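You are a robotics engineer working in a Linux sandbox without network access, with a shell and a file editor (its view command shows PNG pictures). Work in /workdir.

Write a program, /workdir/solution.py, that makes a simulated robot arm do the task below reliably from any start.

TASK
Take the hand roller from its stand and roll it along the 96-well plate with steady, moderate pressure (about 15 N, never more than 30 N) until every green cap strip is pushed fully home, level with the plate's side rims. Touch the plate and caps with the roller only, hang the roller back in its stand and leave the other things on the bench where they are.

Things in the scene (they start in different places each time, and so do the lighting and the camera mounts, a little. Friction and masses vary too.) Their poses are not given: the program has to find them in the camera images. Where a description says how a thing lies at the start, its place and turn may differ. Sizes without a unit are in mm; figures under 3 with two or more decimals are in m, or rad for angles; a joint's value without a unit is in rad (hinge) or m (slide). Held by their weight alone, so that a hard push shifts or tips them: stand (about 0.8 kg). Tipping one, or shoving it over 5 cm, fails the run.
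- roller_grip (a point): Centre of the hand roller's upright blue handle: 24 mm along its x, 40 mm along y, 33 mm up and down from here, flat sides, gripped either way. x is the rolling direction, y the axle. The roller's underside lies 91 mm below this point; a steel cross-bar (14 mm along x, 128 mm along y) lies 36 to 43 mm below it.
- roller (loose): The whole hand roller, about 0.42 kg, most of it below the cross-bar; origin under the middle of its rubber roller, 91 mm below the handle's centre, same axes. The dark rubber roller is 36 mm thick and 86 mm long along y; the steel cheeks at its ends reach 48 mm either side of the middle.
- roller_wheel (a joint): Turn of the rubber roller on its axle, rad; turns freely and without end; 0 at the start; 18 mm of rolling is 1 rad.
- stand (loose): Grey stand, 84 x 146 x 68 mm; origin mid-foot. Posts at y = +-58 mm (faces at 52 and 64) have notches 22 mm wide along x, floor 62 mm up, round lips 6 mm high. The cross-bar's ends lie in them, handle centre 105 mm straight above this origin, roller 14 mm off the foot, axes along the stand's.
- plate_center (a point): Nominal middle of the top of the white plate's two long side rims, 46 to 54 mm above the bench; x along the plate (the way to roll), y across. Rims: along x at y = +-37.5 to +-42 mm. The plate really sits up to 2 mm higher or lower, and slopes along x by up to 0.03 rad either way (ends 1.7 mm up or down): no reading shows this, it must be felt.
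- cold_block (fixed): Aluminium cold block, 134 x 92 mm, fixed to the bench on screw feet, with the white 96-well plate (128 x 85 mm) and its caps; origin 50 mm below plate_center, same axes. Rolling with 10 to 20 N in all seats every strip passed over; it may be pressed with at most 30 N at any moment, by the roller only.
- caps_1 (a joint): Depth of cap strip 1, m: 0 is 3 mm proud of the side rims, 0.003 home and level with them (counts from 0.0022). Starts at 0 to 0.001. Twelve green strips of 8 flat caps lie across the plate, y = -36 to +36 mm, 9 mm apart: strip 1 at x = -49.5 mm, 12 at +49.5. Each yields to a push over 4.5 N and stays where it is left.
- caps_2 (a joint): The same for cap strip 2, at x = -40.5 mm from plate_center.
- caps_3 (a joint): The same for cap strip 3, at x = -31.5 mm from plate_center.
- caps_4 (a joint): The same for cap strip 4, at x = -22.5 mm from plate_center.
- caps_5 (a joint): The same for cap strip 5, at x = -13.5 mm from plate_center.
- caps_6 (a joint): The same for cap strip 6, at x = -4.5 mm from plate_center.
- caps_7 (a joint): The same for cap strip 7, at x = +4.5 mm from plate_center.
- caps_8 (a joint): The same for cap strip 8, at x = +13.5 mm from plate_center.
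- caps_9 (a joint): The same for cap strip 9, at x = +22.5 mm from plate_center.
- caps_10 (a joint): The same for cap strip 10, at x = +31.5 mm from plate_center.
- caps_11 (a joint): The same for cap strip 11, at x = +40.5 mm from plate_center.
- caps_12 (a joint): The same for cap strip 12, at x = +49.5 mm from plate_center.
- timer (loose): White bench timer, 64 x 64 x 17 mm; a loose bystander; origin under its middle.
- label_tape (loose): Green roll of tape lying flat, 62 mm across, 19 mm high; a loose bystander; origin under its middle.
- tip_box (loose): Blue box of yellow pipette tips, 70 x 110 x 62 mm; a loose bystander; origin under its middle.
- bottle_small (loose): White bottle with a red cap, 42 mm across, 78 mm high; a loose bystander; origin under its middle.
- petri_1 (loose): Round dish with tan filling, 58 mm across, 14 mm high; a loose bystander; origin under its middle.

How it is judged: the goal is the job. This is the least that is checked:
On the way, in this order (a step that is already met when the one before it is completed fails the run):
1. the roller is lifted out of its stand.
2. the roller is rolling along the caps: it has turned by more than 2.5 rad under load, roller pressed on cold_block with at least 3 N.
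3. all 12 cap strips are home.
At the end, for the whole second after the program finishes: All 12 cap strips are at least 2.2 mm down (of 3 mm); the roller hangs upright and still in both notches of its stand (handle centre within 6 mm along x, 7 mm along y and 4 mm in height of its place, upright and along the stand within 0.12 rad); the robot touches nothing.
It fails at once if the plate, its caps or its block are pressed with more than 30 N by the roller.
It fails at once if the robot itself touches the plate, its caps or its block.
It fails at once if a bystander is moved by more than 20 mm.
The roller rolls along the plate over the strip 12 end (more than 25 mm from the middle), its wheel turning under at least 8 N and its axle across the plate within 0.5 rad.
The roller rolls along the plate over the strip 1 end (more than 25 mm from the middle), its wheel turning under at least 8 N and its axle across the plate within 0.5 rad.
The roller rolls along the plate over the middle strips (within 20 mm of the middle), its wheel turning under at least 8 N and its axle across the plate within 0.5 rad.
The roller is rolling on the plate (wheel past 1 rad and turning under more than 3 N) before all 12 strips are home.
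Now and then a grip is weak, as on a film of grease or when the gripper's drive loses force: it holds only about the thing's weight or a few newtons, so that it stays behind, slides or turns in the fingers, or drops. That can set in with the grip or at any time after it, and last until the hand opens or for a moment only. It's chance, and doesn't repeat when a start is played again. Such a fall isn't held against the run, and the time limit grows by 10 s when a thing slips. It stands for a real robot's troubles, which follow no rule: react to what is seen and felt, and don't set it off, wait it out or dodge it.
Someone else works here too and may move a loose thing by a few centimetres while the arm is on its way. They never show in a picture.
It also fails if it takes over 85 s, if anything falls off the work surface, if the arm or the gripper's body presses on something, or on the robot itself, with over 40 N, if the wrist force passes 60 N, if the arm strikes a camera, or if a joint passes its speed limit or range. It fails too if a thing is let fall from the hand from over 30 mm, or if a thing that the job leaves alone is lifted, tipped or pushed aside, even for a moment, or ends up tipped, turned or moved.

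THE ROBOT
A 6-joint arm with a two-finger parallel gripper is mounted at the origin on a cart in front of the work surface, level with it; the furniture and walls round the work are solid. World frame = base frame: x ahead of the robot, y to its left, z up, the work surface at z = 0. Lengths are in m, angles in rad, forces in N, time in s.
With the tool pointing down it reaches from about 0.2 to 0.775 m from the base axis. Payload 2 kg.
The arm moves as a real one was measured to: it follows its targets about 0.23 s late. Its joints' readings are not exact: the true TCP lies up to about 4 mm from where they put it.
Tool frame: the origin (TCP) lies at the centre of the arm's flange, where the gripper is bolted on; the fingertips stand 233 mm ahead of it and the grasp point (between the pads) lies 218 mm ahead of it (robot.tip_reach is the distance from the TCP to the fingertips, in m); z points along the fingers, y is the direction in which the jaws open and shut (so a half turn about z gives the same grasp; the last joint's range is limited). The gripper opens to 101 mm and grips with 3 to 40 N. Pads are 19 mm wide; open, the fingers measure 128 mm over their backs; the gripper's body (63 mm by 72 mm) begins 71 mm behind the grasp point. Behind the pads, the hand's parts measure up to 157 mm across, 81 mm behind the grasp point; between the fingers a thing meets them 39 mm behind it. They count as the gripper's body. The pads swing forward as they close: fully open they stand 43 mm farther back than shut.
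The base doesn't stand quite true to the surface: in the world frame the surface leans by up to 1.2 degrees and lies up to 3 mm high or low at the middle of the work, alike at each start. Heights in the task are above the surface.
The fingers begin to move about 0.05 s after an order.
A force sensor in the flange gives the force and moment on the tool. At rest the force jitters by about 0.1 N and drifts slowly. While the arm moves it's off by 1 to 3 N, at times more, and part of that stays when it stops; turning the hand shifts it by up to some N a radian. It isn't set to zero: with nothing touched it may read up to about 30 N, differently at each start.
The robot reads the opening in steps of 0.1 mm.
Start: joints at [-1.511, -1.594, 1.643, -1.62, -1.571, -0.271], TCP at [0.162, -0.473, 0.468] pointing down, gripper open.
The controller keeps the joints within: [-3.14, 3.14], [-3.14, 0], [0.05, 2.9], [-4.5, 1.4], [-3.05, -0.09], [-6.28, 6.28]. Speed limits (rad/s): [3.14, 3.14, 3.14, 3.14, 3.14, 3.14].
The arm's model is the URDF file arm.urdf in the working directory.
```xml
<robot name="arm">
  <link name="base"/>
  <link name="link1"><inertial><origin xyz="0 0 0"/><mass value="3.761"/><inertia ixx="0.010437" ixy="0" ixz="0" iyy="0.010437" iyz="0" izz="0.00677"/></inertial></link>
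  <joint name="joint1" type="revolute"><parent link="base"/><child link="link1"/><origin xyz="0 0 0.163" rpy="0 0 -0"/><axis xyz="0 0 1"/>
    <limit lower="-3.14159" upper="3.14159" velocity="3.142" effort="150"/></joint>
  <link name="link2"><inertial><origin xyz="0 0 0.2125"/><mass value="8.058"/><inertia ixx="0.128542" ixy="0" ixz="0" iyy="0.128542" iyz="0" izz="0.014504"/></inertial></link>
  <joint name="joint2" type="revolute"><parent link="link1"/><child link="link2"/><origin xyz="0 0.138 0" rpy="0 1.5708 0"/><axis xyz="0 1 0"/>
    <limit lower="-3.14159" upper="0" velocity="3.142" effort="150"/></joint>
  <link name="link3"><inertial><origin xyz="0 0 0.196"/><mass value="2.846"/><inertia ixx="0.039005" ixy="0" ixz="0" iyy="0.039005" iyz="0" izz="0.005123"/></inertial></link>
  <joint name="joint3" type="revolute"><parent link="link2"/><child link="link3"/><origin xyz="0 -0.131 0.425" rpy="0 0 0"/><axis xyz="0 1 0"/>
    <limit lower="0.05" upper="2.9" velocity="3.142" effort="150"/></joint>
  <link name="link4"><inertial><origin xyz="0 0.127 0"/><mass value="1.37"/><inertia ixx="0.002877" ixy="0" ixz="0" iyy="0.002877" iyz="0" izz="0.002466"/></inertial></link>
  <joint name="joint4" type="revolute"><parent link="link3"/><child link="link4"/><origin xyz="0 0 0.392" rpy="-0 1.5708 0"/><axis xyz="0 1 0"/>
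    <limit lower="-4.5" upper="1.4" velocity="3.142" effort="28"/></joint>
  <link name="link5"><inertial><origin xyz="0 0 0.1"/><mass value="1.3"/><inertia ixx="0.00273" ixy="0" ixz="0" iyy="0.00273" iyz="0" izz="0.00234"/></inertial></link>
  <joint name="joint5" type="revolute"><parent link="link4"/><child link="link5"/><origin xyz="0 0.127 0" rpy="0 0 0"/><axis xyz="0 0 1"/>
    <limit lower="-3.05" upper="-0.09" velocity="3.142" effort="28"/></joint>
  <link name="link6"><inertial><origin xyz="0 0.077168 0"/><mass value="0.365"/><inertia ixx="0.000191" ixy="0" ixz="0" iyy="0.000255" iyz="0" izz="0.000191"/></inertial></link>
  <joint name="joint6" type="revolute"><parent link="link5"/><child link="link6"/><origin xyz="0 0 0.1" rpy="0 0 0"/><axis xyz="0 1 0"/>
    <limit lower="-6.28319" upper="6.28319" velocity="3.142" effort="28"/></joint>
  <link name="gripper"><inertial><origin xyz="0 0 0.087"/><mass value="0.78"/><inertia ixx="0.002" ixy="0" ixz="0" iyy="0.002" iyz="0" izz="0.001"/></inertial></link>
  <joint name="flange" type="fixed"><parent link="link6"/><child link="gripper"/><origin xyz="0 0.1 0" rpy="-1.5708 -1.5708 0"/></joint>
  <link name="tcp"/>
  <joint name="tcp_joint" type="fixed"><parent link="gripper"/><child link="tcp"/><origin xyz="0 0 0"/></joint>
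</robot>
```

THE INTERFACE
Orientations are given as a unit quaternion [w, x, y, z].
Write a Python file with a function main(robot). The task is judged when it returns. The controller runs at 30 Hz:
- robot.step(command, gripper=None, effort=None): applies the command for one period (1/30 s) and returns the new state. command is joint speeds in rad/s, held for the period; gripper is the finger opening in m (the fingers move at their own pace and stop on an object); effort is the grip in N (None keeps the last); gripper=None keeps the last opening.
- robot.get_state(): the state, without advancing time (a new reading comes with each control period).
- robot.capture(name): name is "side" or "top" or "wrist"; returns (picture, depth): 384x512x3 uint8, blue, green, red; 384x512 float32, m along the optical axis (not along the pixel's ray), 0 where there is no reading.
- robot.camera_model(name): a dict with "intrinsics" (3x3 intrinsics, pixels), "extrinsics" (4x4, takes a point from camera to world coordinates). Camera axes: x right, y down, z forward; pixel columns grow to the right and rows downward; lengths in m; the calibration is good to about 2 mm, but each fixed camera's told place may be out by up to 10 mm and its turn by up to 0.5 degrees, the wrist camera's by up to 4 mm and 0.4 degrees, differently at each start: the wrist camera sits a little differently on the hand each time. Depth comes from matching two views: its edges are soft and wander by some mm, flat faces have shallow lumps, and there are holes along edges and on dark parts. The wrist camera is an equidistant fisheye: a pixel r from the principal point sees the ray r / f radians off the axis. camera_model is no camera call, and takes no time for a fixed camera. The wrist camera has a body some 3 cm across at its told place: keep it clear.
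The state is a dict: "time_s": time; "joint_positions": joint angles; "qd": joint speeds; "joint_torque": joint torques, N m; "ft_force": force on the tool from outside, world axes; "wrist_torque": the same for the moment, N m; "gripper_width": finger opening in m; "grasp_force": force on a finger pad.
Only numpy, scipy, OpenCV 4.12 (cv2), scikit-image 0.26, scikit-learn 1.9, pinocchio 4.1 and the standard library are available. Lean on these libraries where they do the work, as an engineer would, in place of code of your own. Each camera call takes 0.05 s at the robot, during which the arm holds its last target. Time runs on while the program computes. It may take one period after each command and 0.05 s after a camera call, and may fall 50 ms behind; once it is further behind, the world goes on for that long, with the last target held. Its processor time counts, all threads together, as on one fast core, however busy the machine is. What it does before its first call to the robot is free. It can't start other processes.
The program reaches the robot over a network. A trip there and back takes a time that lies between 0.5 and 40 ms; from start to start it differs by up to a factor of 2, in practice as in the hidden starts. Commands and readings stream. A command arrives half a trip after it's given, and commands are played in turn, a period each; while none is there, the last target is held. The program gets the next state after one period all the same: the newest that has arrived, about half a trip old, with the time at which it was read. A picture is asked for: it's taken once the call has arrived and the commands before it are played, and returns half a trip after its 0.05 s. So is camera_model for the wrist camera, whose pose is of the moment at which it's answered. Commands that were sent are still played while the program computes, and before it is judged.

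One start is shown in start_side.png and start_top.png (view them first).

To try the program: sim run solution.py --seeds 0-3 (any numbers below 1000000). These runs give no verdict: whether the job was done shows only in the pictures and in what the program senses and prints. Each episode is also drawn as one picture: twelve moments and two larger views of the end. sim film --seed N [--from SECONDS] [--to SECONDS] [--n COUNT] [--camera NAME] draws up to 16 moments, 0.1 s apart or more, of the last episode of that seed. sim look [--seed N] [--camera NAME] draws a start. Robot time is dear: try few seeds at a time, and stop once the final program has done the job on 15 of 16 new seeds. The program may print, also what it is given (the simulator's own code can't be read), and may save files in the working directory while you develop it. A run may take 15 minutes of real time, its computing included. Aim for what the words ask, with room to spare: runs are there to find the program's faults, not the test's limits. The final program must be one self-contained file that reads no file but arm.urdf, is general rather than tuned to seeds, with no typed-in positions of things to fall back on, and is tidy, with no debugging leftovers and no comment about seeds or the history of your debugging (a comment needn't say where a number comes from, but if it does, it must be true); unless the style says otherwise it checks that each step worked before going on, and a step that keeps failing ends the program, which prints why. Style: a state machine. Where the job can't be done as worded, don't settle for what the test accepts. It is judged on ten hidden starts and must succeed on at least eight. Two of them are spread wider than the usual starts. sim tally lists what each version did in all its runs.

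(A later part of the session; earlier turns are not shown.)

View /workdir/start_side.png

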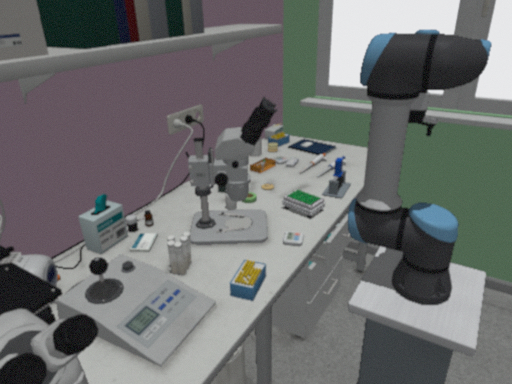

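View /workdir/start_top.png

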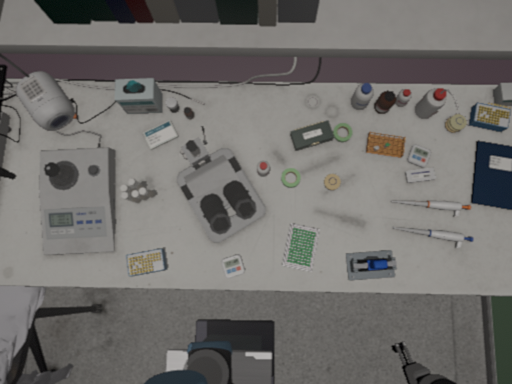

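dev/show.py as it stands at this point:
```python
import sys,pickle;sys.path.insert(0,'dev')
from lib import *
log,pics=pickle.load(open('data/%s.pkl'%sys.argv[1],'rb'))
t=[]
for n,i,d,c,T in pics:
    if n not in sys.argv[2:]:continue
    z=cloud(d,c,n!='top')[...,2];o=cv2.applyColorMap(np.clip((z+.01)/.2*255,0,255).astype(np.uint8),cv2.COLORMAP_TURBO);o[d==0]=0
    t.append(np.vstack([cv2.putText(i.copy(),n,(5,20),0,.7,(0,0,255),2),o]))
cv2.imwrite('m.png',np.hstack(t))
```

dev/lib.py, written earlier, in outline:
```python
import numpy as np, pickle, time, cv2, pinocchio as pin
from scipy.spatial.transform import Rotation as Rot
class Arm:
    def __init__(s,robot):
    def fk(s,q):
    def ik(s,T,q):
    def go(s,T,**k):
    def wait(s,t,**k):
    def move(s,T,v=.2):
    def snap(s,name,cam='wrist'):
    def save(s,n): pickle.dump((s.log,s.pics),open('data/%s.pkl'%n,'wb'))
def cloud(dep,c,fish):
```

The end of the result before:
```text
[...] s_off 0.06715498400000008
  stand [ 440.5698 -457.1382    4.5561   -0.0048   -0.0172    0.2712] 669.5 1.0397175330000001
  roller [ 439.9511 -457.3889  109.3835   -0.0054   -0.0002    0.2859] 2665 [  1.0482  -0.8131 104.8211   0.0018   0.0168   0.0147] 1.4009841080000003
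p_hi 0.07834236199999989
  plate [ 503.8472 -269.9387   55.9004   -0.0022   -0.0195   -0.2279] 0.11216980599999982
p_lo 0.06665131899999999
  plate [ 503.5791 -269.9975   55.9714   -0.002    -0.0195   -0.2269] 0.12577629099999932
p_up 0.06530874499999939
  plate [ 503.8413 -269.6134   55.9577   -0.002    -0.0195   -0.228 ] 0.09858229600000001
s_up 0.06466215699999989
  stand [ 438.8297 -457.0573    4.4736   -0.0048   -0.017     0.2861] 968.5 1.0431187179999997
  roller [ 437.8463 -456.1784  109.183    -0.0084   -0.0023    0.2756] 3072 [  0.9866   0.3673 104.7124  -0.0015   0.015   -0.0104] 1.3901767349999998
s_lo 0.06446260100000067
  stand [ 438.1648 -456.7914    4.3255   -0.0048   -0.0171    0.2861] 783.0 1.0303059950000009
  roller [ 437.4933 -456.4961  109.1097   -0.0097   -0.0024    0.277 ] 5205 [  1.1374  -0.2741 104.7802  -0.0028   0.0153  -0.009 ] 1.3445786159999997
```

```bash
cd /workdir; OMP_NUM_THREADS=1 OPENBLAS_NUM_THREADS=1 python -m cProfile -s tottime dev/a2.py | head -50; cat > dev/run.py <<'E'
import os,time,numpy as np,cv2
def main(robot):
    print({k:v for k,v in os.environ.items() if 'THREAD' in k},cv2.getNumThreads())
    t0=robot.get_state()['time_s'];t=time.process_time();A=np.random.rand(200000,3)
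    for i in range(100):A@np.eye(3)
    print(time.process_time()-t, robot.step(np.zeros(6))['time_s']-t0)
E
sim run dev/run.py --seeds 0
```

```text
top 0.03397683200000001
[ 550.     -100.        3.799    -0.0012   -0.0073    0.    ] [ 505.6078 -270.7971   52.8      -0.0003   -0.0074   -0.2453] [ 439.0371 -458.6244    3.4291   -0.0021   -0.0071    0.2292] 0.21199997800000003
start 0.032410704999999984
  stand [ 437.8849 -452.5068    5.8177   -0.0043   -0.0157    0.28  ] 829.0 0.30053016099999985
  roller [ 435.5386 -452.2282  110.7752   -0.001    -0.0127    0.2794] 2630 [ -0.6188   0.2416 104.982    0.0037   0.0024  -0.0007] 0.410396415
s_hi 0.023759774999999816
  stand [ 438.8054 -456.539     4.4911   -0.0046   -0.017     0.2767] 983.0 0.304953539
  roller [ 438.1368 -456.0902  109.1942   -0.011     0.001     0.2818] 2469 [  1.1667  -0.1068 104.6997  -0.0038   0.0186   0.0052] 0.41000045099999993
s_off 0.021759636999999943
  stand [ 440.5698 -457.1382    4.5561   -0.0048   -0.0172    0.2712] 669.5 0.29781989600000003
  roller [ 439.9511 -457.3889  109.3835   -0.0054   -0.0002    0.2859] 2665 [  1.0482  -0.8131 104.8211   0.0018   0.0168   0.0147] 0.4026600330000001
p_hi 0.02246228299999986
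  plate [ 503.8472 -269.9387   55.9004   -0.0022   -0.0195   -0.2279] 0.032445388999999825
p_lo 0.021957046999999896
  plate [ 503.5791 -269.9975   55.9714   -0.002    -0.0195   -0.2269] 0.03352775399999963
p_up 0.022157713999999995
  plate [ 503.8413 -269.6134   55.9577   -0.002    -0.0195   -0.228 ] 0.03178564699999997
s_up 0.022286285999999933
  stand [ 438.8297 -457.0573    4.4736   -0.0048   -0.017     0.2861] 968.5 0.2972028870000001
  roller [ 437.8463 -456.1784  109.183    -0.0084   -0.0023    0.2756] 3072 [  0.9866   0.3673 104.7124  -0.0015   0.015   -0.0104] 0.3930251079999998
s_lo 0.02196984600000018
  stand [ 438.1648 -456.7914    4.3255   -0.0048   -0.0171    0.2861] 783.0 0.29513128899999996
  roller [ 437.4933 -456.4961  109.1097   -0.0097   -0.0024    0.277 ] 5205 [  1.1374  -0.2741 104.7802  -0.0028   0.0153  -0.009 ] 0.38762181600000023
         568995 function calls (553106 primitive calls) in 2.966 seconds

   Ordered by: internal time

   ncalls  tottime  percall  cumtime  percall filename:lineno(function)
     1152    1.028    0.001    1.028    0.001 {matchTemplate}
     1885    0.295    0.000    0.381    0.000 part1.py:89(box_distance)
       12    0.134    0.011    1.348    0.112 part1.py:207(search_stand)
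     1210    0.130    0.000    0.130    0.000 {method 'reduce' of 'numpy.ufunc' objects}
        9    0.129    0.014    0.211    0.023 part1.py:148(__init__)
    60/56    0.114    0.002    0.120    0.002 {built-in method _imp.create_dynamic}
      172    0.104    0.001    0.104    0.001 part1.py:64(to_local)
     1885    0.081    0.000    0.081    0.000 {built-in method numpy._core._multiarray_umath.c_einsum}
       14    0.051    0.004    0.095    0.007 part1.py:166(fit_bench)
      367    0.047    0.000    0.047    0.000 {built-in method marshal.loads}
      812    0.045    0.000    0.047    0.000 _shape_base_impl.py:628(column_stack)
        9    0.045    0.005    0.045    0.005 part1.py:68(to_world)
      310    0.028    0.000    0.297    0.001 part1.py:101(roller_distance)
       10    0.028    0.003    0.453    0.045 part1.py:120(fit_shape)
      525    0.022    0.000    0.052    0.000 part1.py:97(mirrored)
        1    0.021    0.021    2.966    2.966 a2.py:1(<module>)
       70    0.020    0.000    0.022    0.000 _linalg.py:2442(lstsq)
  691/108    0.019    0.000    0.039    0.000 _parser.py:511(_parse)
  575/540    0.015    0.000    0.054    0.000 {built-in method builtins.__build_class__}
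        5    0.014    0.003    0.755    0.151 part1.py:248(measure_stand)
        9    0.014    0.002    0.014    0.002 {method 'nonzero' of 'numpy.ndarray' objects}
    60/47    0.012    0.000    0.032    0.001 {built-in method _imp.exec_dynamic}
seed 0: ran (1.44 s, 0.11 s of it while the program computed)
  peaks (forces smoothed over 0.04 s; joint_speed as a share of its limit): {'wrist_N': 0.02, 'joint_speed': 0.0}
  printed:
    {'OPENBLAS_NUM_THREADS': '1', 'OPENCV_FOR_THREADS_NUM': '1', 'OMP_NUM_THREADS': '1'} 1
    0.18467003599999998 0.1417
seed 0 drawn, picture: /workdir/pics/film_3_0.png
1 run
```

```bash
cd /workdir; cat > dev/p2.py <<'E'
def main(robot):
    a=Arm(robot)
    def look(n,cam='wrist'):
        i,d,c=a.snap(n,cam);return View(i,d,c['intrinsics'],c['extrinsics'],cam=='wrist')
    def F(t=.4):
        a.wait(t);return np.mean([l[3]['ft_force'] for l in a.log[-8:]],0)
    v=look('top','top');b=fit_bench(v,np.array([.55,-.1,0]),.5);P=find_plate(v,b,.015);S=find_loaded_stand(v,b)
    a.move(P@shift(z=.12)@GRIP);a.wait(.6);v=look('plate');P=find_plate(v,fit_bench(v,P[:3,3],.2),.006)
    a.move(S@shift(z=.165)@GRIP);a.wait(.6);v=look('hover');S=measure_stand(v,S)
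    R,_=fit_shape(roller_distance,v.points[stand_distance(to_local(S,v.points))>.003],S@shift(z=.105),(0,1,2,5))
    a.tag='down';a.move(R@GRIP,.08);a.wait(.5);look('pre');a.tag='close';a.wait(2,gripper=0,effort=40);look('gripped')
    a.tag='lift';a.move(R@shift(z=.012)@GRIP,.03);a.wait(.5);look('lift')
    a.move(R@shift(z=.08)@GRIP,.1);a.wait(.5);v=look('up')
    T=a.fk(a.st['joint_positions']);M=v.blue|(to_local(T,v.points)[:,2]>.238)
    Rh,inl=fit_shape(roller_distance,v.points[M],T@np.linalg.inv(GRIP),(0,1,2,3));G=np.linalg.inv(Rh)@T;print(G,len(inl))
    a.tag='carry';a.move(P@shift(-.055,0,.091+.045)@G);a.move(P@shift(-.055,0,.091+.006)@G,.06);a.wait(.4);look('above');F0=F()
    a.tag='press';z=.006
    while a.st['ft_force'][2]-F0[2]<13 and z>-.012:
        z-=.0015*DT;a.go(P@shift(-.055,0,.091+z)@G)
    a.tag='hold';a.wait(.7);look('pressed')
    a.tag='roll';x=-.055
    while x<.055:
        f=a.st['ft_force'][2]-F0[2];z+=np.clip((f-15)*.00012,-.002,.004)*DT;x+=.01*DT;a.go(P@shift(x,0,.091+z)@G)
        if f>25:break
    a.wait(.4);look('rolled');a.tag='off';a.move(P@shift(x,0,.091+.045)@G,.05);a.wait(.5);look('off')
    a.move(P@shift(.06,.02,.091+.045)@G);a.wait(.5);look('insp')
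    a.move(R@shift(z=.08)@GRIP);a.wait(.5);look('back')
    a.move(R@shift(z=.012)@GRIP,.08);a.tag='hang';a.move(R@GRIP,.01);a.wait(.5);a.tag='open';a.wait(1.5,gripper=.101);look('open');a.move(R@shift(z=.06)@GRIP);a.wait(.5);look('end')
    a.save('p2')
E
cat dev/part1.py dev/lib.py dev/p2.py > dev/run.py; sim run dev/run.py --seeds 0; python dev/show.py p2 up pressed insp back
python - <<'E'
import sys,pickle;sys.path.insert(0,'dev')
from lib import *
log,pics=pickle.load(open('data/p2.pkl','rb'))
np.set_printoptions(precision=2)
for k in range(0,len(log),4):
    t,T,A,s=log[k]
    if t in('close','lift','press','hold','roll','hang','open'):print(t,round(s['time_s'],2),T[:3,3]*1e3,(A-T)[:3,3]*1e3,s['ft_force'],s['wrist_torque'],round(s['gripper_width']*1e3,1),round(s['grasp_force'],1))
E
```

View /workdir/m.png

```text
seed 0: ran (46.05 s, 0.31 s of it while the program computed)
  peaks (forces smoothed over 0.04 s; joint_speed as a share of its limit): {'wrist_N': 12.69, 'joint_speed': 0.24}
  printed:
    [[ 0.     -1.      0.      0.0003]
     [-1.     -0.      0.0056 -0.0012]
     [-0.0056  0.     -1.      0.2184]
     [ 0.      0.      0.      1.    ]] 6613
seed 0 drawn, picture: /workdir/pics/film_4_0.png
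1 run
close 7.83 [ 433.24 -455.94  327.16] [ 0.01 -0.    0.04] [  8.74  15.78 -25.81] [ 0.55 -0.01  0.16] 98.2 0.0
close 7.97 [ 433.24 -455.94  327.16] [-0. -0.  0.] [  8.82  15.75 -26.01] [ 0.55 -0.01  0.17] 86.6 0.0
close 8.1 [ 433.24 -455.94  327.16] [0.01 0.   0.01] [  9.05  16.03 -25.82] [ 0.54 -0.    0.17] 69.3 0.0
close 8.23 [ 433.24 -455.94  327.16] [ 0. -0. -0.] [  9.02  15.83 -25.89] [ 0.56 -0.    0.16] 47.2 0.0
close 8.37 [ 433.24 -455.94  327.16] [ 0.   -0.01 -0.01] [  8.9   15.74 -26.13] [ 0.54 -0.02  0.16] 28.1 0.0
close 8.5 [ 433.24 -455.94  327.16] [ 0.03 -0.01  0.26] [  9.01  15.77 -23.55] [ 0.57 -0.04  0.17] 23.2 36.7
close 8.63 [ 433.24 -455.94  327.16] [ 0.02 -0.02  0.26] [  8.9   15.65 -23.78] [ 0.57 -0.04  0.17] 23.2 36.7
close 8.77 [ 433.24 -455.94  327.16] [ 0.03 -0.01  0.23] [  8.85  15.65 -23.67] [ 0.58 -0.04  0.18] 23.2 36.7
close 8.9 [ 433.24 -455.94  327.16] [ 0.02 -0.02  0.26] [  8.73  15.66 -23.69] [ 0.58 -0.04  0.18] 23.2 36.7
close 9.03 [ 433.24 -455.94  327.16] [ 0.02 -0.02  0.25] [  8.94  15.66 -23.52] [ 0.57 -0.04  0.19] 23.2 36.7
close 9.17 [ 433.24 -455.94  327.16] [ 0.03 -0.01  0.26] [  8.84  15.64 -23.55] [ 0.56 -0.03  0.17] 23.2 36.7
close 9.3 [ 433.24 -455.94  327.16] [ 0.02 -0.02  0.24] [  8.89  15.59 -23.59] [ 0.56 -0.02  0.17] 23.2 36.7
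close 9.43 [ 433.24 -455.94  327.16] [ 0.03 -0.01  0.24] [  8.96  15.51 -23.6 ] [ 0.57 -0.03  0.18] 23.2 36.7
close 9.57 [ 433.24 -455.94  327.16] [ 0.03 -0.01  0.25] [  8.88  15.67 -23.48] [ 0.57 -0.05  0.18] 23.2 36.7
close 9.7 [ 433.24 -455.94  327.16] [ 0.02 -0.01  0.25] [  8.81  15.58 -23.51] [ 0.57 -0.03  0.19] 23.2 36.7
lift 9.88 [ 433.22 -455.94  328.15] [ 0.05 -0.01 -0.73] [  8.97  15.34 -24.16] [ 0.52 -0.09  0.18] 23.2 36.7
lift 10.02 [ 433.16 -455.93  331.59] [ 0.04  0.02 -3.98] [  8.13  15.52 -30.51] [0.54 0.03 0.15] 23.2 36.0
lift 10.15 [ 433.09 -455.92  335.73] [ 0.08  0.02 -6.19] [  8.82  16.02 -30.67] [0.54 0.01 0.17] 23.2 36.0
lift 10.28 [ 433.03 -455.91  338.7 ] [ 0.08  0.01 -5.77] [  8.55  15.35 -30.82] [0.53 0.02 0.16] 23.2 36.0
lift 10.42 [ 433.03 -455.91  339.16] [ 0.05  0.02 -3.04] [  8.37  15.76 -30.4 ] [0.54 0.02 0.16] 23.2 36.0
lift 10.55 [ 433.03 -455.91  339.16] [ 0.01  0.02 -1.34] [  8.48  15.82 -30.69] [0.55 0.03 0.16] 23.2 36.0
lift 10.68 [ 433.03 -455.91  339.16] [-0.01  0.02 -0.74] [  8.73  15.68 -30.6 ] [0.54 0.02 0.17] 23.2 36.0
lift 10.82 [ 433.03 -455.91  339.16] [-0.01  0.03 -0.54] [  8.42  15.63 -30.69] [0.53 0.02 0.16] 23.2 36.0
lift 11.01 [ 432.99 -455.91  341.06] [ 0.02  0.02 -2.36] [  8.51  15.68 -30.81] [0.53 0.02 0.15] 23.2 36.0
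lift 11.14 [ 432.86 -455.89  348.54] [ 0.13  0.01 -8.63] [  7.84  15.44 -30.97] [0.53 0.02 0.16] 23.2 36.0
lift 11.28 [ 432.66 -455.86  359.88] [  0.25  -0.02 -15.18] [  7.76  15.56 -31.24] [0.53 0.04 0.15] 23.2 36.0
lift 11.41 [ 432.42 -455.83  373.15] [  0.36  -0.09 -19.74] [  8.8   15.02 -31.84] [0.53 0.03 0.15] 23.2 36.0
lift 11.54 [ 432.19 -455.79  386.43] [  0.43  -0.15 -21.46] [  8.7   15.23 -31.53] [0.55 0.02 0.16] 23.2 36.0
lift 11.68 [ 431.99 -455.76  397.77] [  0.44  -0.18 -20.14] [  8.37  14.88 -30.53] [0.54 0.01 0.17] 23.2 36.0
lift 11.81 [ 431.85 -455.74  405.24] [  0.36  -0.18 -15.66] [  8.21  15.41 -30.56] [0.55 0.02 0.15] 23.2 36.0
lift 11.94 [ 431.82 -455.74  407.15] [ 0.21 -0.12 -8.25] [  8.94  15.64 -30.58] [0.53 0.02 0.16] 23.2 36.0
lift 12.07 [ 431.82 -455.74  407.15] [ 0.08 -0.06 -3.18] [  8.62  15.88 -30.67] [0.55 0.02 0.17] 23.2 36.0
lift 12.21 [ 431.82 -455.74  407.15] [ 0.03 -0.02 -1.33] [  8.34  15.57 -30.72] [0.55 0.02 0.16] 23.2 36.0
lift 12.34 [ 431.82 -455.74  407.15] [ 0.02 -0.02 -0.74] [  8.34  15.9  -30.78] [0.55 0.02 0.17] 23.2 36.0
press 15.78 [ 444.18 -257.71  370.23] [-0.03  0.02 -0.32] [ 11.22  13.94 -29.89] [ 0.59 -0.1   0.18] 23.2 36.0
press 15.92 [ 444.18 -257.71  370.03] [-0.03  0.03 -0.15] [ 11.01  13.92 -29.92] [ 0.59 -0.11  0.18] 23.2 36.0
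press 16.05 [ 444.18 -257.71  369.83] [-0.03  0.03 -0.07] [ 10.94  14.02 -29.94] [ 0.58 -0.11  0.17] 23.2 36.0
press 16.18 [ 444.19 -257.71  369.63] [-0.03  0.02 -0.04] [ 11.    14.01 -29.92] [ 0.58 -0.11  0.18] 23.2 36.0
press 16.32 [ 444.19 -257.71  369.43] [-0.03  0.03 -0.03] [ 10.85  14.2  -29.82] [ 0.6  -0.1   0.19] 23.2 36.0
press 16.45 [ 444.19 -257.72  369.23] [-0.03  0.03 -0.03] [ 10.95  14.12 -29.96] [ 0.59 -0.11  0.17] 23.2 36.0
press 16.58 [ 444.2  -257.72  369.03] [-0.03  0.02 -0.03] [ 11.14  14.21 -29.86] [ 0.6  -0.11  0.18] 23.2 36.0
press 16.72 [ 444.2  -257.72  368.83] [-0.03  0.03 -0.02] [ 11.    14.51 -29.92] [ 0.59 -0.1   0.17] 23.2 36.0
press 16.85 [ 444.21 -257.72  368.63] [-0.03  0.02 -0.04] [ 11.06  14.38 -29.97] [ 0.59 -0.11  0.19] 23.2 36.0
press 16.98 [ 444.21 -257.72  368.43] [-0.03  0.03 -0.03] [ 11.4   14.17 -29.8 ] [ 0.59 -0.11  0.19] 23.2 36.0
press 17.12 [ 444.21 -257.72  368.23] [-0.03  0.03 -0.02] [ 11.27  14.16 -29.76] [ 0.58 -0.11  0.18] 23.2 36.0
press 17.25 [ 444.22 -257.72  368.03] [-0.03  0.02 -0.03] [ 10.83  14.19 -29.93] [ 0.6  -0.1   0.17] 23.2 36.0
press 17.38 [ 444.22 -257.72  367.83] [-0.02  0.03 -0.03] [ 11.35  13.88 -29.96] [ 0.58 -0.12  0.17] 23.2 36.0
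press 17.52 [ 444.23 -257.72  367.63] [-0.03  0.02 -0.04] [ 11.03  13.79 -30.13] [ 0.56 -0.11  0.18] 23.2 36.0
press 17.65 [ 444.23 -257.72  367.43] [-0.03  0.03 -0.03] [ 10.94  13.7  -30.52] [ 0.58 -0.09  0.18] 23.2 36.0
press 17.78 [ 444.23 -257.73  367.23] [-0.03  0.03 -0.02] [ 10.87  13.97 -30.19] [ 0.59 -0.11  0.18] 23.2 36.0
press 17.92 [ 444.24 -257.73  367.03] [-0.03  0.03 -0.04] [ 10.94  14.19 -30.19] [ 0.6  -0.1   0.17] 23.2 36.0
press 18.05 [ 444.24 -257.73  366.83] [-0.03  0.02 -0.03] [ 11.19  14.09 -29.95] [ 0.59 -0.11  0.19] 23.2 36.0
press 18.18 [ 444.24 -257.73  366.63] [-0.03  0.03 -0.03] [ 11.23  14.06 -30.19] [ 0.59 -0.11  0.18] 23.2 36.0
press 18.32 [ 444.25 -257.73  366.43] [-0.02  0.03 -0.  ] [ 11.11  14.02 -29.27] [ 0.65 -0.07  0.18] 23.2 36.0
press 18.45 [ 444.25 -257.73  366.23] [-0.01  0.04  0.1 ] [ 10.86  14.39 -27.72] [ 0.75 -0.04  0.18] 23.2 36.1
press 18.58 [ 444.26 -257.73  366.03] [-0.01  0.05  0.21] [ 10.98  14.81 -25.83] [ 0.88 -0.03  0.16] 23.2 36.4
press 18.72 [ 444.26 -257.73  365.83] [-0.01  0.06  0.26] [ 10.81  14.97 -25.88] [ 0.89 -0.01  0.18] 23.2 36.4
press 18.85 [ 444.26 -257.73  365.63] [-0.01  0.06  0.26] [ 10.89  14.92 -25.96] [ 0.86 -0.01  0.19] 23.2 36.4
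press 18.98 [ 444.27 -257.73  365.43] [-0.    0.07  0.26] [ 11.1   14.78 -26.08] [ 0.87 -0.01  0.18] 23.2 36.4
press 19.12 [ 444.27 -257.73  365.23] [-0.    0.06  0.28] [ 11.16  14.96 -25.81] [ 0.87 -0.03  0.17] 23.2 36.4
press 19.25 [ 444.27 -257.74  365.03] [-0.01  0.06  0.27] [ 11.03  15.13 -25.91] [ 0.88 -0.03  0.17] 23.2 36.4
press 19.38 [ 444.28 -257.74  364.83] [-0.    0.07  0.27] [ 10.8   15.15 -26.04] [ 0.87 -0.01  0.17] 23.2 36.4
press 19.52 [ 444.28 -257.74  364.63] [-0.    0.06  0.26] [ 11.05  15.11 -25.85] [ 0.89 -0.03  0.17] 23.2 36.4
press 19.65 [ 444.29 -257.74  364.43] [-0.01  0.06  0.27] [ 11.12  15.29 -25.83] [ 0.89 -0.03  0.19] 23.2 36.4
press 19.78 [ 444.29 -257.74  364.23] [-0.01  0.05  0.26] [ 11.32  15.33 -25.7 ] [ 0.89 -0.02  0.17] 23.2 36.4
press 19.92 [ 444.29 -257.74  364.03] [-0.01  0.06  0.26] [ 11.12  15.11 -25.81] [ 0.88 -0.03  0.19] 23.2 36.4
press 20.05 [ 444.3  -257.74  363.83] [-0.    0.07  0.26] [ 10.9   15.25 -25.89] [ 0.88 -0.02  0.18] 23.2 36.4
press 20.18 [ 444.3  -257.74  363.63] [0.01 0.06 0.3 ] [ 11.17  15.57 -24.82] [ 0.93 -0.05  0.19] 23.2 36.5
press 20.32 [ 444.31 -257.74  363.43] [0.02 0.07 0.42] [ 11.27  15.66 -23.41] [ 1.   -0.09  0.19] 23.2 36.6
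press 20.45 [ 444.31 -257.74  363.23] [0.03 0.07 0.52] [ 11.37  15.93 -22.24] [ 1.07 -0.13  0.2 ] 23.2 36.7
press 20.58 [ 444.31 -257.74  363.03] [0.05 0.09 0.64] [ 11.58  16.35 -20.81] [ 1.14 -0.18  0.19] 23.2 36.9
press 20.72 [ 444.32 -257.75  362.83] [0.08 0.1  0.76] [ 11.69  16.58 -19.2 ] [ 1.24 -0.23  0.2 ] 23.2 37.1
press 20.85 [ 444.32 -257.75  362.64] [0.1  0.11 0.91] [ 11.65  16.75 -17.22] [ 1.35 -0.27  0.19] 23.2 37.4
hold 20.98 [ 444.32 -257.75  362.59] [0.12 0.12 0.91] [ 11.66  17.02 -15.67] [ 1.46 -0.33  0.2 ] 23.2 37.6
hold 21.12 [ 444.32 -257.75  362.59] [0.14 0.13 0.88] [ 11.66  17.48 -15.17] [ 1.48 -0.36  0.2 ] 23.2 37.7
hold 21.25 [ 444.32 -257.75  362.59] [0.14 0.13 0.88] [ 11.77  17.35 -14.84] [ 1.5  -0.37  0.19] 23.2 37.8
hold 21.38 [ 444.32 -257.75  362.59] [0.14 0.13 0.88] [ 11.7   17.45 -14.73] [ 1.5  -0.36  0.18] 23.2 37.8
hold 21.52 [ 444.32 -257.75  362.59] [0.14 0.13 0.87] [ 11.75  17.35 -14.37] [ 1.51 -0.37  0.2 ] 23.2 37.8
roll 21.7 [ 444.97 -257.89  362.6 ] [-0.5   0.28  0.85] [ 11.6   17.37 -14.67] [ 1.53 -0.36  0.2 ] 23.2 37.8
roll 21.83 [ 446.27 -258.19  362.63] [-1.43  0.49  0.84] [ 11.84  17.64 -14.69] [ 1.5  -0.36  0.2 ] 23.2 37.8
roll 21.97 [ 447.57 -258.48  362.66] [-1.83  0.58  0.81] [ 10.33  17.82 -13.99] [1.63 0.06 0.19] 23.2 37.9
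roll 22.1 [ 448.87 -258.77  362.71] [-2.01  0.61  0.76] [  9.58  17.71 -13.8 ] [1.67 0.34 0.18] 23.2 37.9
roll 22.23 [ 450.17 -259.07  362.74] [-2.05  0.6   0.74] [  9.6   17.41 -15.14] [1.52 0.21 0.18] 23.2 37.9
roll 22.37 [ 451.47 -259.36  362.76] [-2.06  0.59  0.72] [ 10.26  17.67 -15.94] [1.41 0.11 0.19] 23.2 37.7
roll 22.5 [ 452.77 -259.65  362.76] [-2.06  0.58  0.71] [ 10.59  16.8  -16.81] [ 1.29 -0.01  0.19] 23.2 37.6
roll 22.63 [ 454.07 -259.95  362.75] [-2.06  0.56  0.71] [ 10.63  16.24 -17.59] [ 1.2  -0.11  0.18] 23.2 37.5
roll 22.77 [ 455.38 -260.24  362.74] [-2.05  0.55  0.72] [ 11.04  16.24 -17.69] [ 1.12 -0.22  0.18] 23.2 37.5
roll 22.9 [ 456.68 -260.54  362.71] [-2.05  0.56  0.7 ] [ 10.54  16.81 -17.12] [ 1.21 -0.01  0.18] 23.2 37.6
roll 23.03 [ 457.98 -260.83  362.72] [-2.11  0.58  0.7 ] [  9.13  16.57 -16.15] [1.34 0.42 0.16] 23.2 37.7
roll 23.17 [ 459.28 -261.12  362.72] [-2.11  0.57  0.69] [  9.66  16.72 -17.12] [1.28 0.27 0.17] 23.2 37.7
roll 23.3 [ 460.58 -261.42  362.71] [-2.09  0.56  0.69] [ 10.05  16.62 -17.24] [1.19 0.14 0.18] 23.2 37.5
roll 23.43 [ 461.88 -261.71  362.7 ] [-2.08  0.55  0.69] [ 10.35  16.31 -17.59] [1.1  0.02 0.18] 23.2 37.5
roll 23.57 [ 463.18 -262.    362.67] [-2.06  0.55  0.69] [ 11.05  15.82 -18.23] [ 1.04 -0.09  0.18] 23.2 37.4
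roll 23.7 [ 464.48 -262.3   362.64] [-2.07  0.53  0.71] [ 10.04  15.82 -17.44] [1.06 0.01 0.17] 23.2 37.4
roll 23.83 [ 465.78 -262.59  362.64] [-2.14  0.55  0.71] [  9.11  16.56 -16.43] [1.32 0.62 0.17] 23.2 37.6
roll 23.97 [ 467.09 -262.89  362.64] [-2.13  0.56  0.69] [  9.23  16.51 -17.3 ] [1.22 0.43 0.18] 23.2 37.6
roll 24.1 [ 468.39 -263.18  362.62] [-2.11  0.54  0.69] [  9.96  16.2  -17.67] [1.13 0.25 0.17] 23.2 37.5
roll 24.23 [ 469.69 -263.47  362.61] [-2.1   0.54  0.7 ] [ 10.5   15.96 -17.71] [1.05 0.13 0.18] 23.2 37.5
roll 24.37 [ 470.99 -263.77  362.59] [-2.09  0.52  0.71] [ 10.53  15.72 -17.8 ] [0.99 0.02 0.17] 23.2 37.4
roll 24.5 [ 472.29 -264.06  362.57] [-2.07  0.52  0.71] [ 10.34  15.5  -18.42] [ 0.95 -0.1   0.18] 23.2 37.4
roll 24.63 [ 473.59 -264.35  362.54] [-2.07  0.51  0.71] [ 10.37  16.1  -18.2 ] [ 0.98 -0.03  0.19] 23.2 37.4
roll 24.77 [ 474.89 -264.65  362.53] [-2.15  0.54  0.71] [  8.41  16.46 -16.72] [1.23 0.58 0.17] 23.2 37.6
roll 24.9 [ 476.19 -264.94  362.52] [-2.13  0.54  0.7 ] [  9.15  16.21 -17.18] [1.14 0.41 0.17] 23.2 37.6
roll 25.03 [ 477.49 -265.24  362.51] [-2.12  0.53  0.71] [ 10.    15.94 -17.87] [1.06 0.24 0.17] 23.2 37.5
roll 25.17 [ 478.8  -265.53  362.49] [-2.1   0.53  0.72] [ 10.19  15.83 -18.16] [1.   0.12 0.18] 23.2 37.5
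roll 25.3 [ 480.1  -265.82  362.46] [-2.09  0.52  0.73] [ 10.3   15.6  -18.17] [ 0.94 -0.01  0.18] 23.2 37.4
roll 25.43 [ 481.4  -266.12  362.43] [-2.08  0.51  0.73] [ 10.85  15.62 -18.3 ] [ 0.88 -0.12  0.18] 23.2 37.4
roll 25.57 [ 482.7  -266.41  362.41] [-2.13  0.53  0.73] [  8.74  16.12 -16.5 ] [1.21 0.66 0.16] 23.2 37.6
roll 25.7 [ 484.   -266.7   362.42] [-2.14  0.53  0.72] [  8.82  15.92 -16.34] [1.15 0.52 0.16] 23.2 37.6
roll 25.83 [ 485.3  -267.    362.42] [-2.13  0.53  0.71] [  9.55  15.86 -16.97] [1.07 0.37 0.17] 23.2 37.5
roll 25.97 [ 486.6  -267.29  362.4 ] [-2.11  0.52  0.72] [  9.76  15.58 -17.31] [0.99 0.22 0.17] 23.2 37.5
roll 26.1 [ 487.9  -267.59  362.39] [-2.1   0.53  0.71] [ 10.26  15.46 -17.6 ] [0.92 0.11 0.16] 23.2 37.4
roll 26.23 [ 489.21 -267.88  362.36] [-2.09  0.52  0.73] [ 10.33  15.18 -18.66] [0.87 0.01 0.17] 23.2 37.4
roll 26.37 [ 490.51 -268.17  362.32] [-2.08  0.51  0.75] [ 10.63  14.77 -18.88] [ 0.8  -0.11  0.18] 23.2 37.4
roll 26.5 [ 491.81 -268.47  362.29] [-2.11  0.52  0.74] [  8.47  16.05 -16.37] [1.13 0.64 0.16] 23.2 37.6
roll 26.63 [ 493.11 -268.76  362.29] [-2.15  0.53  0.74] [  8.91  15.99 -17.39] [1.07 0.51 0.16] 23.2 37.6
roll 26.77 [ 494.41 -269.05  362.28] [-2.13  0.52  0.73] [  9.64  15.41 -17.68] [1.01 0.34 0.17] 23.2 37.5
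roll 26.9 [ 495.71 -269.35  362.26] [-2.12  0.51  0.75] [  9.6   15.28 -17.9 ] [0.93 0.19 0.17] 23.2 37.5
roll 27.03 [ 497.01 -269.64  362.23] [-2.11  0.51  0.74] [ 10.35  15.37 -17.83] [0.89 0.07 0.16] 23.2 37.4
roll 27.17 [ 498.31 -269.94  362.21] [-2.09  0.51  0.77] [ 10.57  15.38 -18.38] [ 0.84 -0.04  0.16] 23.2 37.4
roll 27.3 [ 499.62 -270.23  362.17] [-2.08  0.5   0.77] [ 10.74  15.35 -18.61] [0.87 0.03 0.18] 23.2 37.4
roll 27.43 [ 500.92 -270.52  362.16] [-2.16  0.53  0.77] [  8.94  16.1  -16.3 ] [1.1  0.67 0.17] 23.2 37.6
roll 27.57 [ 502.22 -270.82  362.16] [-2.14  0.53  0.76] [  9.19  15.92 -16.8 ] [1.04 0.47 0.17] 23.2 37.6
roll 27.7 [ 503.52 -271.11  362.15] [-2.13  0.52  0.76] [  9.54  15.6  -17.72] [0.96 0.31 0.16] 23.2 37.5
roll 27.83 [ 504.82 -271.4   362.13] [-2.12  0.52  0.78] [  9.51  15.75 -18.06] [0.88 0.18 0.16] 23.2 37.5
roll 27.97 [ 506.12 -271.7   362.11] [-2.11  0.49  0.77] [  9.83  15.01 -18.3 ] [0.82 0.06 0.16] 23.2 37.4
roll 28.1 [ 507.42 -271.99  362.08] [-2.09  0.5   0.79] [ 10.79  15.12 -18.18] [ 0.76 -0.06  0.17] 23.2 37.4
roll 28.23 [ 508.72 -272.29  362.05] [-2.1   0.49  0.79] [  9.48  15.51 -17.69] [0.93 0.3  0.18] 23.2 37.5
roll 28.37 [ 510.02 -272.58  362.05] [-2.17  0.51  0.77] [  8.76  15.92 -16.5 ] [1.05 0.61 0.17] 23.2 37.6
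roll 28.5 [ 511.33 -272.87  362.04] [-2.15  0.52  0.77] [  9.28  15.4  -17.24] [0.97 0.43 0.17] 23.2 37.5
roll 28.63 [ 512.63 -273.17  362.03] [-2.13  0.51  0.78] [ 10.04  15.57 -17.72] [0.9  0.28 0.16] 23.2 37.5
roll 28.77 [ 513.93 -273.46  362.01] [-2.12  0.5   0.79] [ 10.04  15.42 -17.88] [0.85 0.15 0.17] 23.2 37.5
roll 28.9 [ 515.23 -273.75  361.98] [-2.1   0.5   0.78] [ 10.18  14.96 -18.09] [0.78 0.04 0.16] 23.2 37.4
roll 29.03 [ 516.53 -274.05  361.96] [-2.09  0.48  0.79] [ 10.51  14.99 -18.4 ] [ 0.72 -0.07  0.17] 23.2 37.4
roll 29.17 [ 517.83 -274.34  361.93] [-2.08  0.48  0.79] [ 10.9   14.42 -18.77] [ 0.68 -0.15  0.15] 23.2 37.4
roll 29.3 [ 519.13 -274.64  361.91] [-2.15  0.51  0.8 ] [  8.96  15.55 -17.11] [0.98 0.55 0.16] 23.2 37.6
roll 29.43 [ 520.43 -274.93  361.9 ] [-2.15  0.5   0.8 ] [  9.39  15.4  -17.18] [0.92 0.4  0.17] 23.2 37.6
roll 29.57 [ 521.74 -275.22  361.88] [-2.13  0.51  0.79] [  9.43  15.36 -17.62] [0.87 0.27 0.16] 23.2 37.5
roll 29.7 [ 523.04 -275.52  361.86] [-2.12  0.49  0.82] [ 10.5   15.13 -18.58] [0.8  0.13 0.15] 23.2 37.5
roll 29.83 [ 524.34 -275.81  361.83] [-2.1   0.49  0.82] [ 10.4   15.4  -18.29] [0.76 0.   0.17] 23.2 37.4
roll 29.97 [ 525.64 -276.1   361.8 ] [-2.1   0.48  0.84] [ 10.55  15.4  -18.06] [ 0.72 -0.02  0.16] 23.2 37.4
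roll 30.1 [ 526.94 -276.4   361.79] [-2.17  0.51  0.84] [  8.45  15.56 -16.12] [1.05 0.75 0.14] 23.2 37.6
roll 30.23 [ 528.24 -276.69  361.8 ] [-2.16  0.5   0.82] [  9.03  15.66 -17.09] [0.95 0.55 0.16] 23.2 37.6
roll 30.37 [ 529.54 -276.99  361.79] [-2.15  0.5   0.81] [  9.68  15.39 -17.53] [0.87 0.37 0.15] 23.2 37.5
roll 30.5 [ 530.84 -277.28  361.77] [-2.13  0.5   0.82] [ 10.15  15.27 -17.83] [0.8  0.23 0.16] 23.2 37.5
roll 30.63 [ 532.15 -277.57  361.75] [-2.12  0.49  0.81] [  9.92  14.83 -18.09] [0.75 0.12 0.16] 23.2 37.4
roll 30.77 [ 533.45 -277.87  361.73] [-2.11  0.49  0.83] [ 10.12  15.01 -18.06] [ 0.69 -0.    0.16] 23.2 37.4
roll 30.9 [ 534.75 -278.16  361.7 ] [-2.1   0.48  0.83] [ 10.69  14.55 -18.32] [ 0.62 -0.12  0.16] 23.2 37.4
roll 31.03 [ 536.05 -278.45  361.68] [-2.16  0.5   0.83] [  8.64  15.29 -16.84] [0.94 0.64 0.15] 23.2 37.6
roll 31.17 [ 537.35 -278.75  361.68] [-2.17  0.5   0.82] [  9.25  15.41 -17.09] [0.88 0.5  0.15] 23.2 37.6
roll 31.3 [ 538.65 -279.04  361.67] [-2.15  0.5   0.82] [  9.71  15.39 -17.66] [0.82 0.34 0.15] 23.2 37.5
roll 31.43 [ 539.95 -279.34  361.65] [-2.13  0.49  0.83] [  9.91  14.81 -17.86] [0.76 0.21 0.15] 23.2 37.5
roll 31.57 [ 541.25 -279.63  361.63] [-2.12  0.48  0.83] [ 10.07  14.86 -17.9 ] [0.7  0.09 0.15] 23.2 37.4
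roll 31.7 [ 542.55 -279.92  361.6 ] [-2.11  0.47  0.85] [ 10.68  14.87 -18.4 ] [ 0.64 -0.03  0.16] 23.2 37.4
roll 31.83 [ 543.86 -280.22  361.57] [-2.09  0.47  0.85] [ 11.    14.88 -18.68] [ 0.58 -0.14  0.15] 23.2 37.4
roll 31.97 [ 545.16 -280.51  361.54] [-2.1   0.47  0.85] [ 10.85  14.43 -18.83] [ 0.55 -0.17  0.16] 23.2 37.4
roll 32.1 [ 546.46 -280.8   361.5 ] [-2.09  0.46  0.86] [ 10.9   14.57 -18.73] [ 0.56 -0.18  0.16] 23.2 37.4
roll 32.23 [ 547.76 -281.1   361.47] [-2.1   0.46  0.88] [ 10.71  14.67 -18.63] [ 0.57 -0.16  0.15] 23.2 37.4
roll 32.37 [ 549.06 -281.39  361.44] [-2.09  0.47  0.91] [ 10.5   14.77 -18.1 ] [ 0.57 -0.16  0.16] 23.2 37.4
roll 32.5 [ 550.36 -281.69  361.41] [-2.1   0.46  0.9 ] [ 10.67  14.94 -18.36] [ 0.57 -0.17  0.16] 23.2 37.4
roll 32.63 [ 551.66 -281.98  361.38] [-2.1   0.46  0.91] [ 10.99  13.89 -18.18] [ 0.54 -0.18  0.15] 23.2 37.4
roll 32.77 [ 551.99 -282.05  361.38] [-1.14  0.25  0.88] [ 11.11  14.42 -18.07] [ 0.52 -0.2   0.15] 23.2 37.4
roll 32.9 [ 551.99 -282.05  361.38] [-0.39  0.07  0.87] [ 10.4   14.53 -18.01] [ 0.54 -0.17  0.15] 23.2 37.4
roll 33.03 [ 551.99 -282.05  361.38] [-0.1   0.01  0.86] [ 10.41  14.38 -18.05] [ 0.53 -0.15  0.15] 23.2 37.4
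hang 39.92 [ 433.03 -455.91  338.97] [-0.05  0.    2.1 ] [  8.75  15.77 -30.13] [0.53 0.01 0.17] 23.1 35.8
hang 40.05 [ 433.04 -455.92  338.45] [-0.03  0.03  0.93] [  8.34  15.99 -30.29] [0.54 0.01 0.15] 23.1 35.8
hang 40.18 [ 433.05 -455.92  337.65] [-0.04  0.03  0.83] [  8.67  15.87 -30.21] [0.55 0.   0.17] 23.1 35.8
hang 40.32 [ 433.07 -455.92  336.62] [-0.04  0.03  1.07] [  8.34  15.59 -30.07] [0.54 0.01 0.18] 23.1 35.8
hang 40.45 [ 433.09 -455.92  335.44] [-0.05  0.03  1.33] [  8.33  15.95 -29.85] [0.55 0.01 0.15] 23.1 35.8
hang 40.58 [ 433.11 -455.93  334.16] [-0.05  0.03  1.54] [  8.63  16.   -30.  ] [ 0.57 -0.01  0.19] 23.1 35.8
hang 40.72 [ 433.14 -455.93  332.83] [-0.05  0.03  1.68] [  8.33  15.64 -29.66] [0.54 0.01 0.16] 23.1 35.8
hang 40.85 [ 433.16 -455.93  331.51] [-0.05  0.04  1.69] [  8.14  16.05 -29.96] [0.54 0.02 0.17] 23.1 35.8
hang 40.98 [ 433.18 -455.94  330.27] [-0.05  0.04  1.63] [  8.26  15.58 -30.06] [0.55 0.01 0.16] 23.1 35.8
hang 41.12 [ 433.2  -455.94  329.16] [-0.05  0.03  1.48] [  8.35  15.97 -29.85] [0.53 0.02 0.16] 23.1 35.8
hang 41.25 [ 433.22 -455.94  328.24] [-0.05  0.04  1.21] [  8.64  15.66 -30.23] [ 0.54 -0.01  0.17] 23.1 35.8
hang 41.38 [ 433.23 -455.94  327.57] [-0.05  0.03  0.88] [  8.76  15.58 -30.12] [0.53 0.02 0.16] 23.1 35.8
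hang 41.52 [ 433.24 -455.94  327.21] [-0.04  0.04  0.43] [  8.41  16.   -30.17] [0.55 0.01 0.17] 23.1 35.8
hang 41.65 [ 433.24 -455.94  327.16] [-0.01  0.02  0.28] [  7.74  16.79 -25.04] [0.8  0.2  0.17] 23.2 36.5
hang 41.78 [ 433.24 -455.94  327.16] [-0.    0.03  0.25] [  7.63  17.12 -23.4 ] [0.91 0.28 0.18] 23.2 36.7
hang 41.92 [ 433.24 -455.94  327.16] [-0.    0.03  0.26] [  7.61  17.06 -22.93] [0.94 0.3  0.16] 23.2 36.8
hang 42.05 [ 433.24 -455.94  327.16] [-0.01  0.04  0.24] [  7.55  17.28 -22.77] [0.95 0.31 0.17] 23.2 36.8
open 42.18 [ 433.24 -455.94  327.16] [-0.01  0.02  0.06] [  8.52  15.87 -25.9 ] [0.54 0.01 0.17] 28.2 0.0
open 42.32 [ 433.24 -455.94  327.16] [0.01 0.01 0.02] [  8.53  15.86 -25.95] [0.55 0.01 0.17] 45.2 0.0
open 42.45 [ 433.24 -455.94  327.16] [ 0. -0.  0.] [  8.48  15.81 -25.75] [0.56 0.02 0.18] 62.1 0.0
open 42.58 [ 433.24 -455.94  327.16] [ 0.01  0.   -0.  ] [  8.46  15.95 -25.61] [0.56 0.01 0.17] 78.9 0.0
open 42.72 [ 433.24 -455.94  327.16] [0.01 0.   0.02] [  8.47  15.93 -26.02] [0.56 0.01 0.16] 93.3 0.0
open 42.85 [ 433.24 -455.94  327.16] [ 0.   -0.01  0.02] [  8.56  15.73 -25.79] [0.55 0.   0.17] 100.8 0.0
open 42.98 [ 433.24 -455.94  327.16] [-0.   -0.01  0.  ] [  8.58  15.71 -25.81] [ 0.55 -0.    0.17] 100.8 0.0
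open 43.12 [ 433.24 -455.94  327.16] [0.01 0.   0.02] [  8.38  15.68 -25.8 ] [0.54 0.   0.16] 100.8 0.0
open 43.25 [ 433.24 -455.94  327.16] [0.01 0.   0.  ] [  8.48  15.72 -25.97] [0.53 0.01 0.17] 100.8 0.0
open 43.38 [ 433.24 -455.94  327.16] [-0.   -0.01  0.01] [  8.43  15.94 -26.05] [0.55 0.   0.17] 100.8 0.0
open 43.52 [ 433.24 -455.94  327.16] [ 0. -0.  0.] [  8.46  15.82 -26.03] [0.55 0.02 0.17] 100.8 0.0
open 43.7 [ 433.19 -455.94  330.08] [ 0.06  0.   -2.9 ] [  8.4   15.9  -25.98] [ 0.54 -0.    0.16] 100.8 0.0
open 43.83 [ 432.86 -455.89  348.28] [  0.32  -0.06 -19.02] [  8.45  15.75 -26.69] [0.54 0.01 0.17] 100.8 0.0
open 43.97 [ 432.45 -455.83  371.6 ] [  0.6   -0.21 -31.39] [  8.46  15.79 -26.37] [0.54 0.01 0.16] 100.8 0.0
open 44.1 [ 432.19 -455.79  386.39] [  0.66  -0.36 -27.8 ] [  8.65  15.33 -25.96] [0.53 0.01 0.15] 100.8 0.0
open 44.23 [ 432.17 -455.79  387.15] [  0.38  -0.28 -11.92] [  8.81  15.52 -25.72] [0.53 0.02 0.17] 100.8 0.0
open 44.37 [ 432.17 -455.79  387.15] [ 0.15 -0.11 -4.  ] [  7.94  15.69 -26.65] [0.54 0.02 0.17] 100.8 0.0
open 44.5 [ 432.17 -455.79  387.15] [ 0.05 -0.04 -1.26] [  8.68  15.77 -26.64] [0.53 0.01 0.16] 100.8 0.0
open 44.63 [ 432.17 -455.79  387.15] [ 0.01 -0.02 -0.41] [  8.41  15.31 -26.47] [0.55 0.01 0.16] 100.8 0.0
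```

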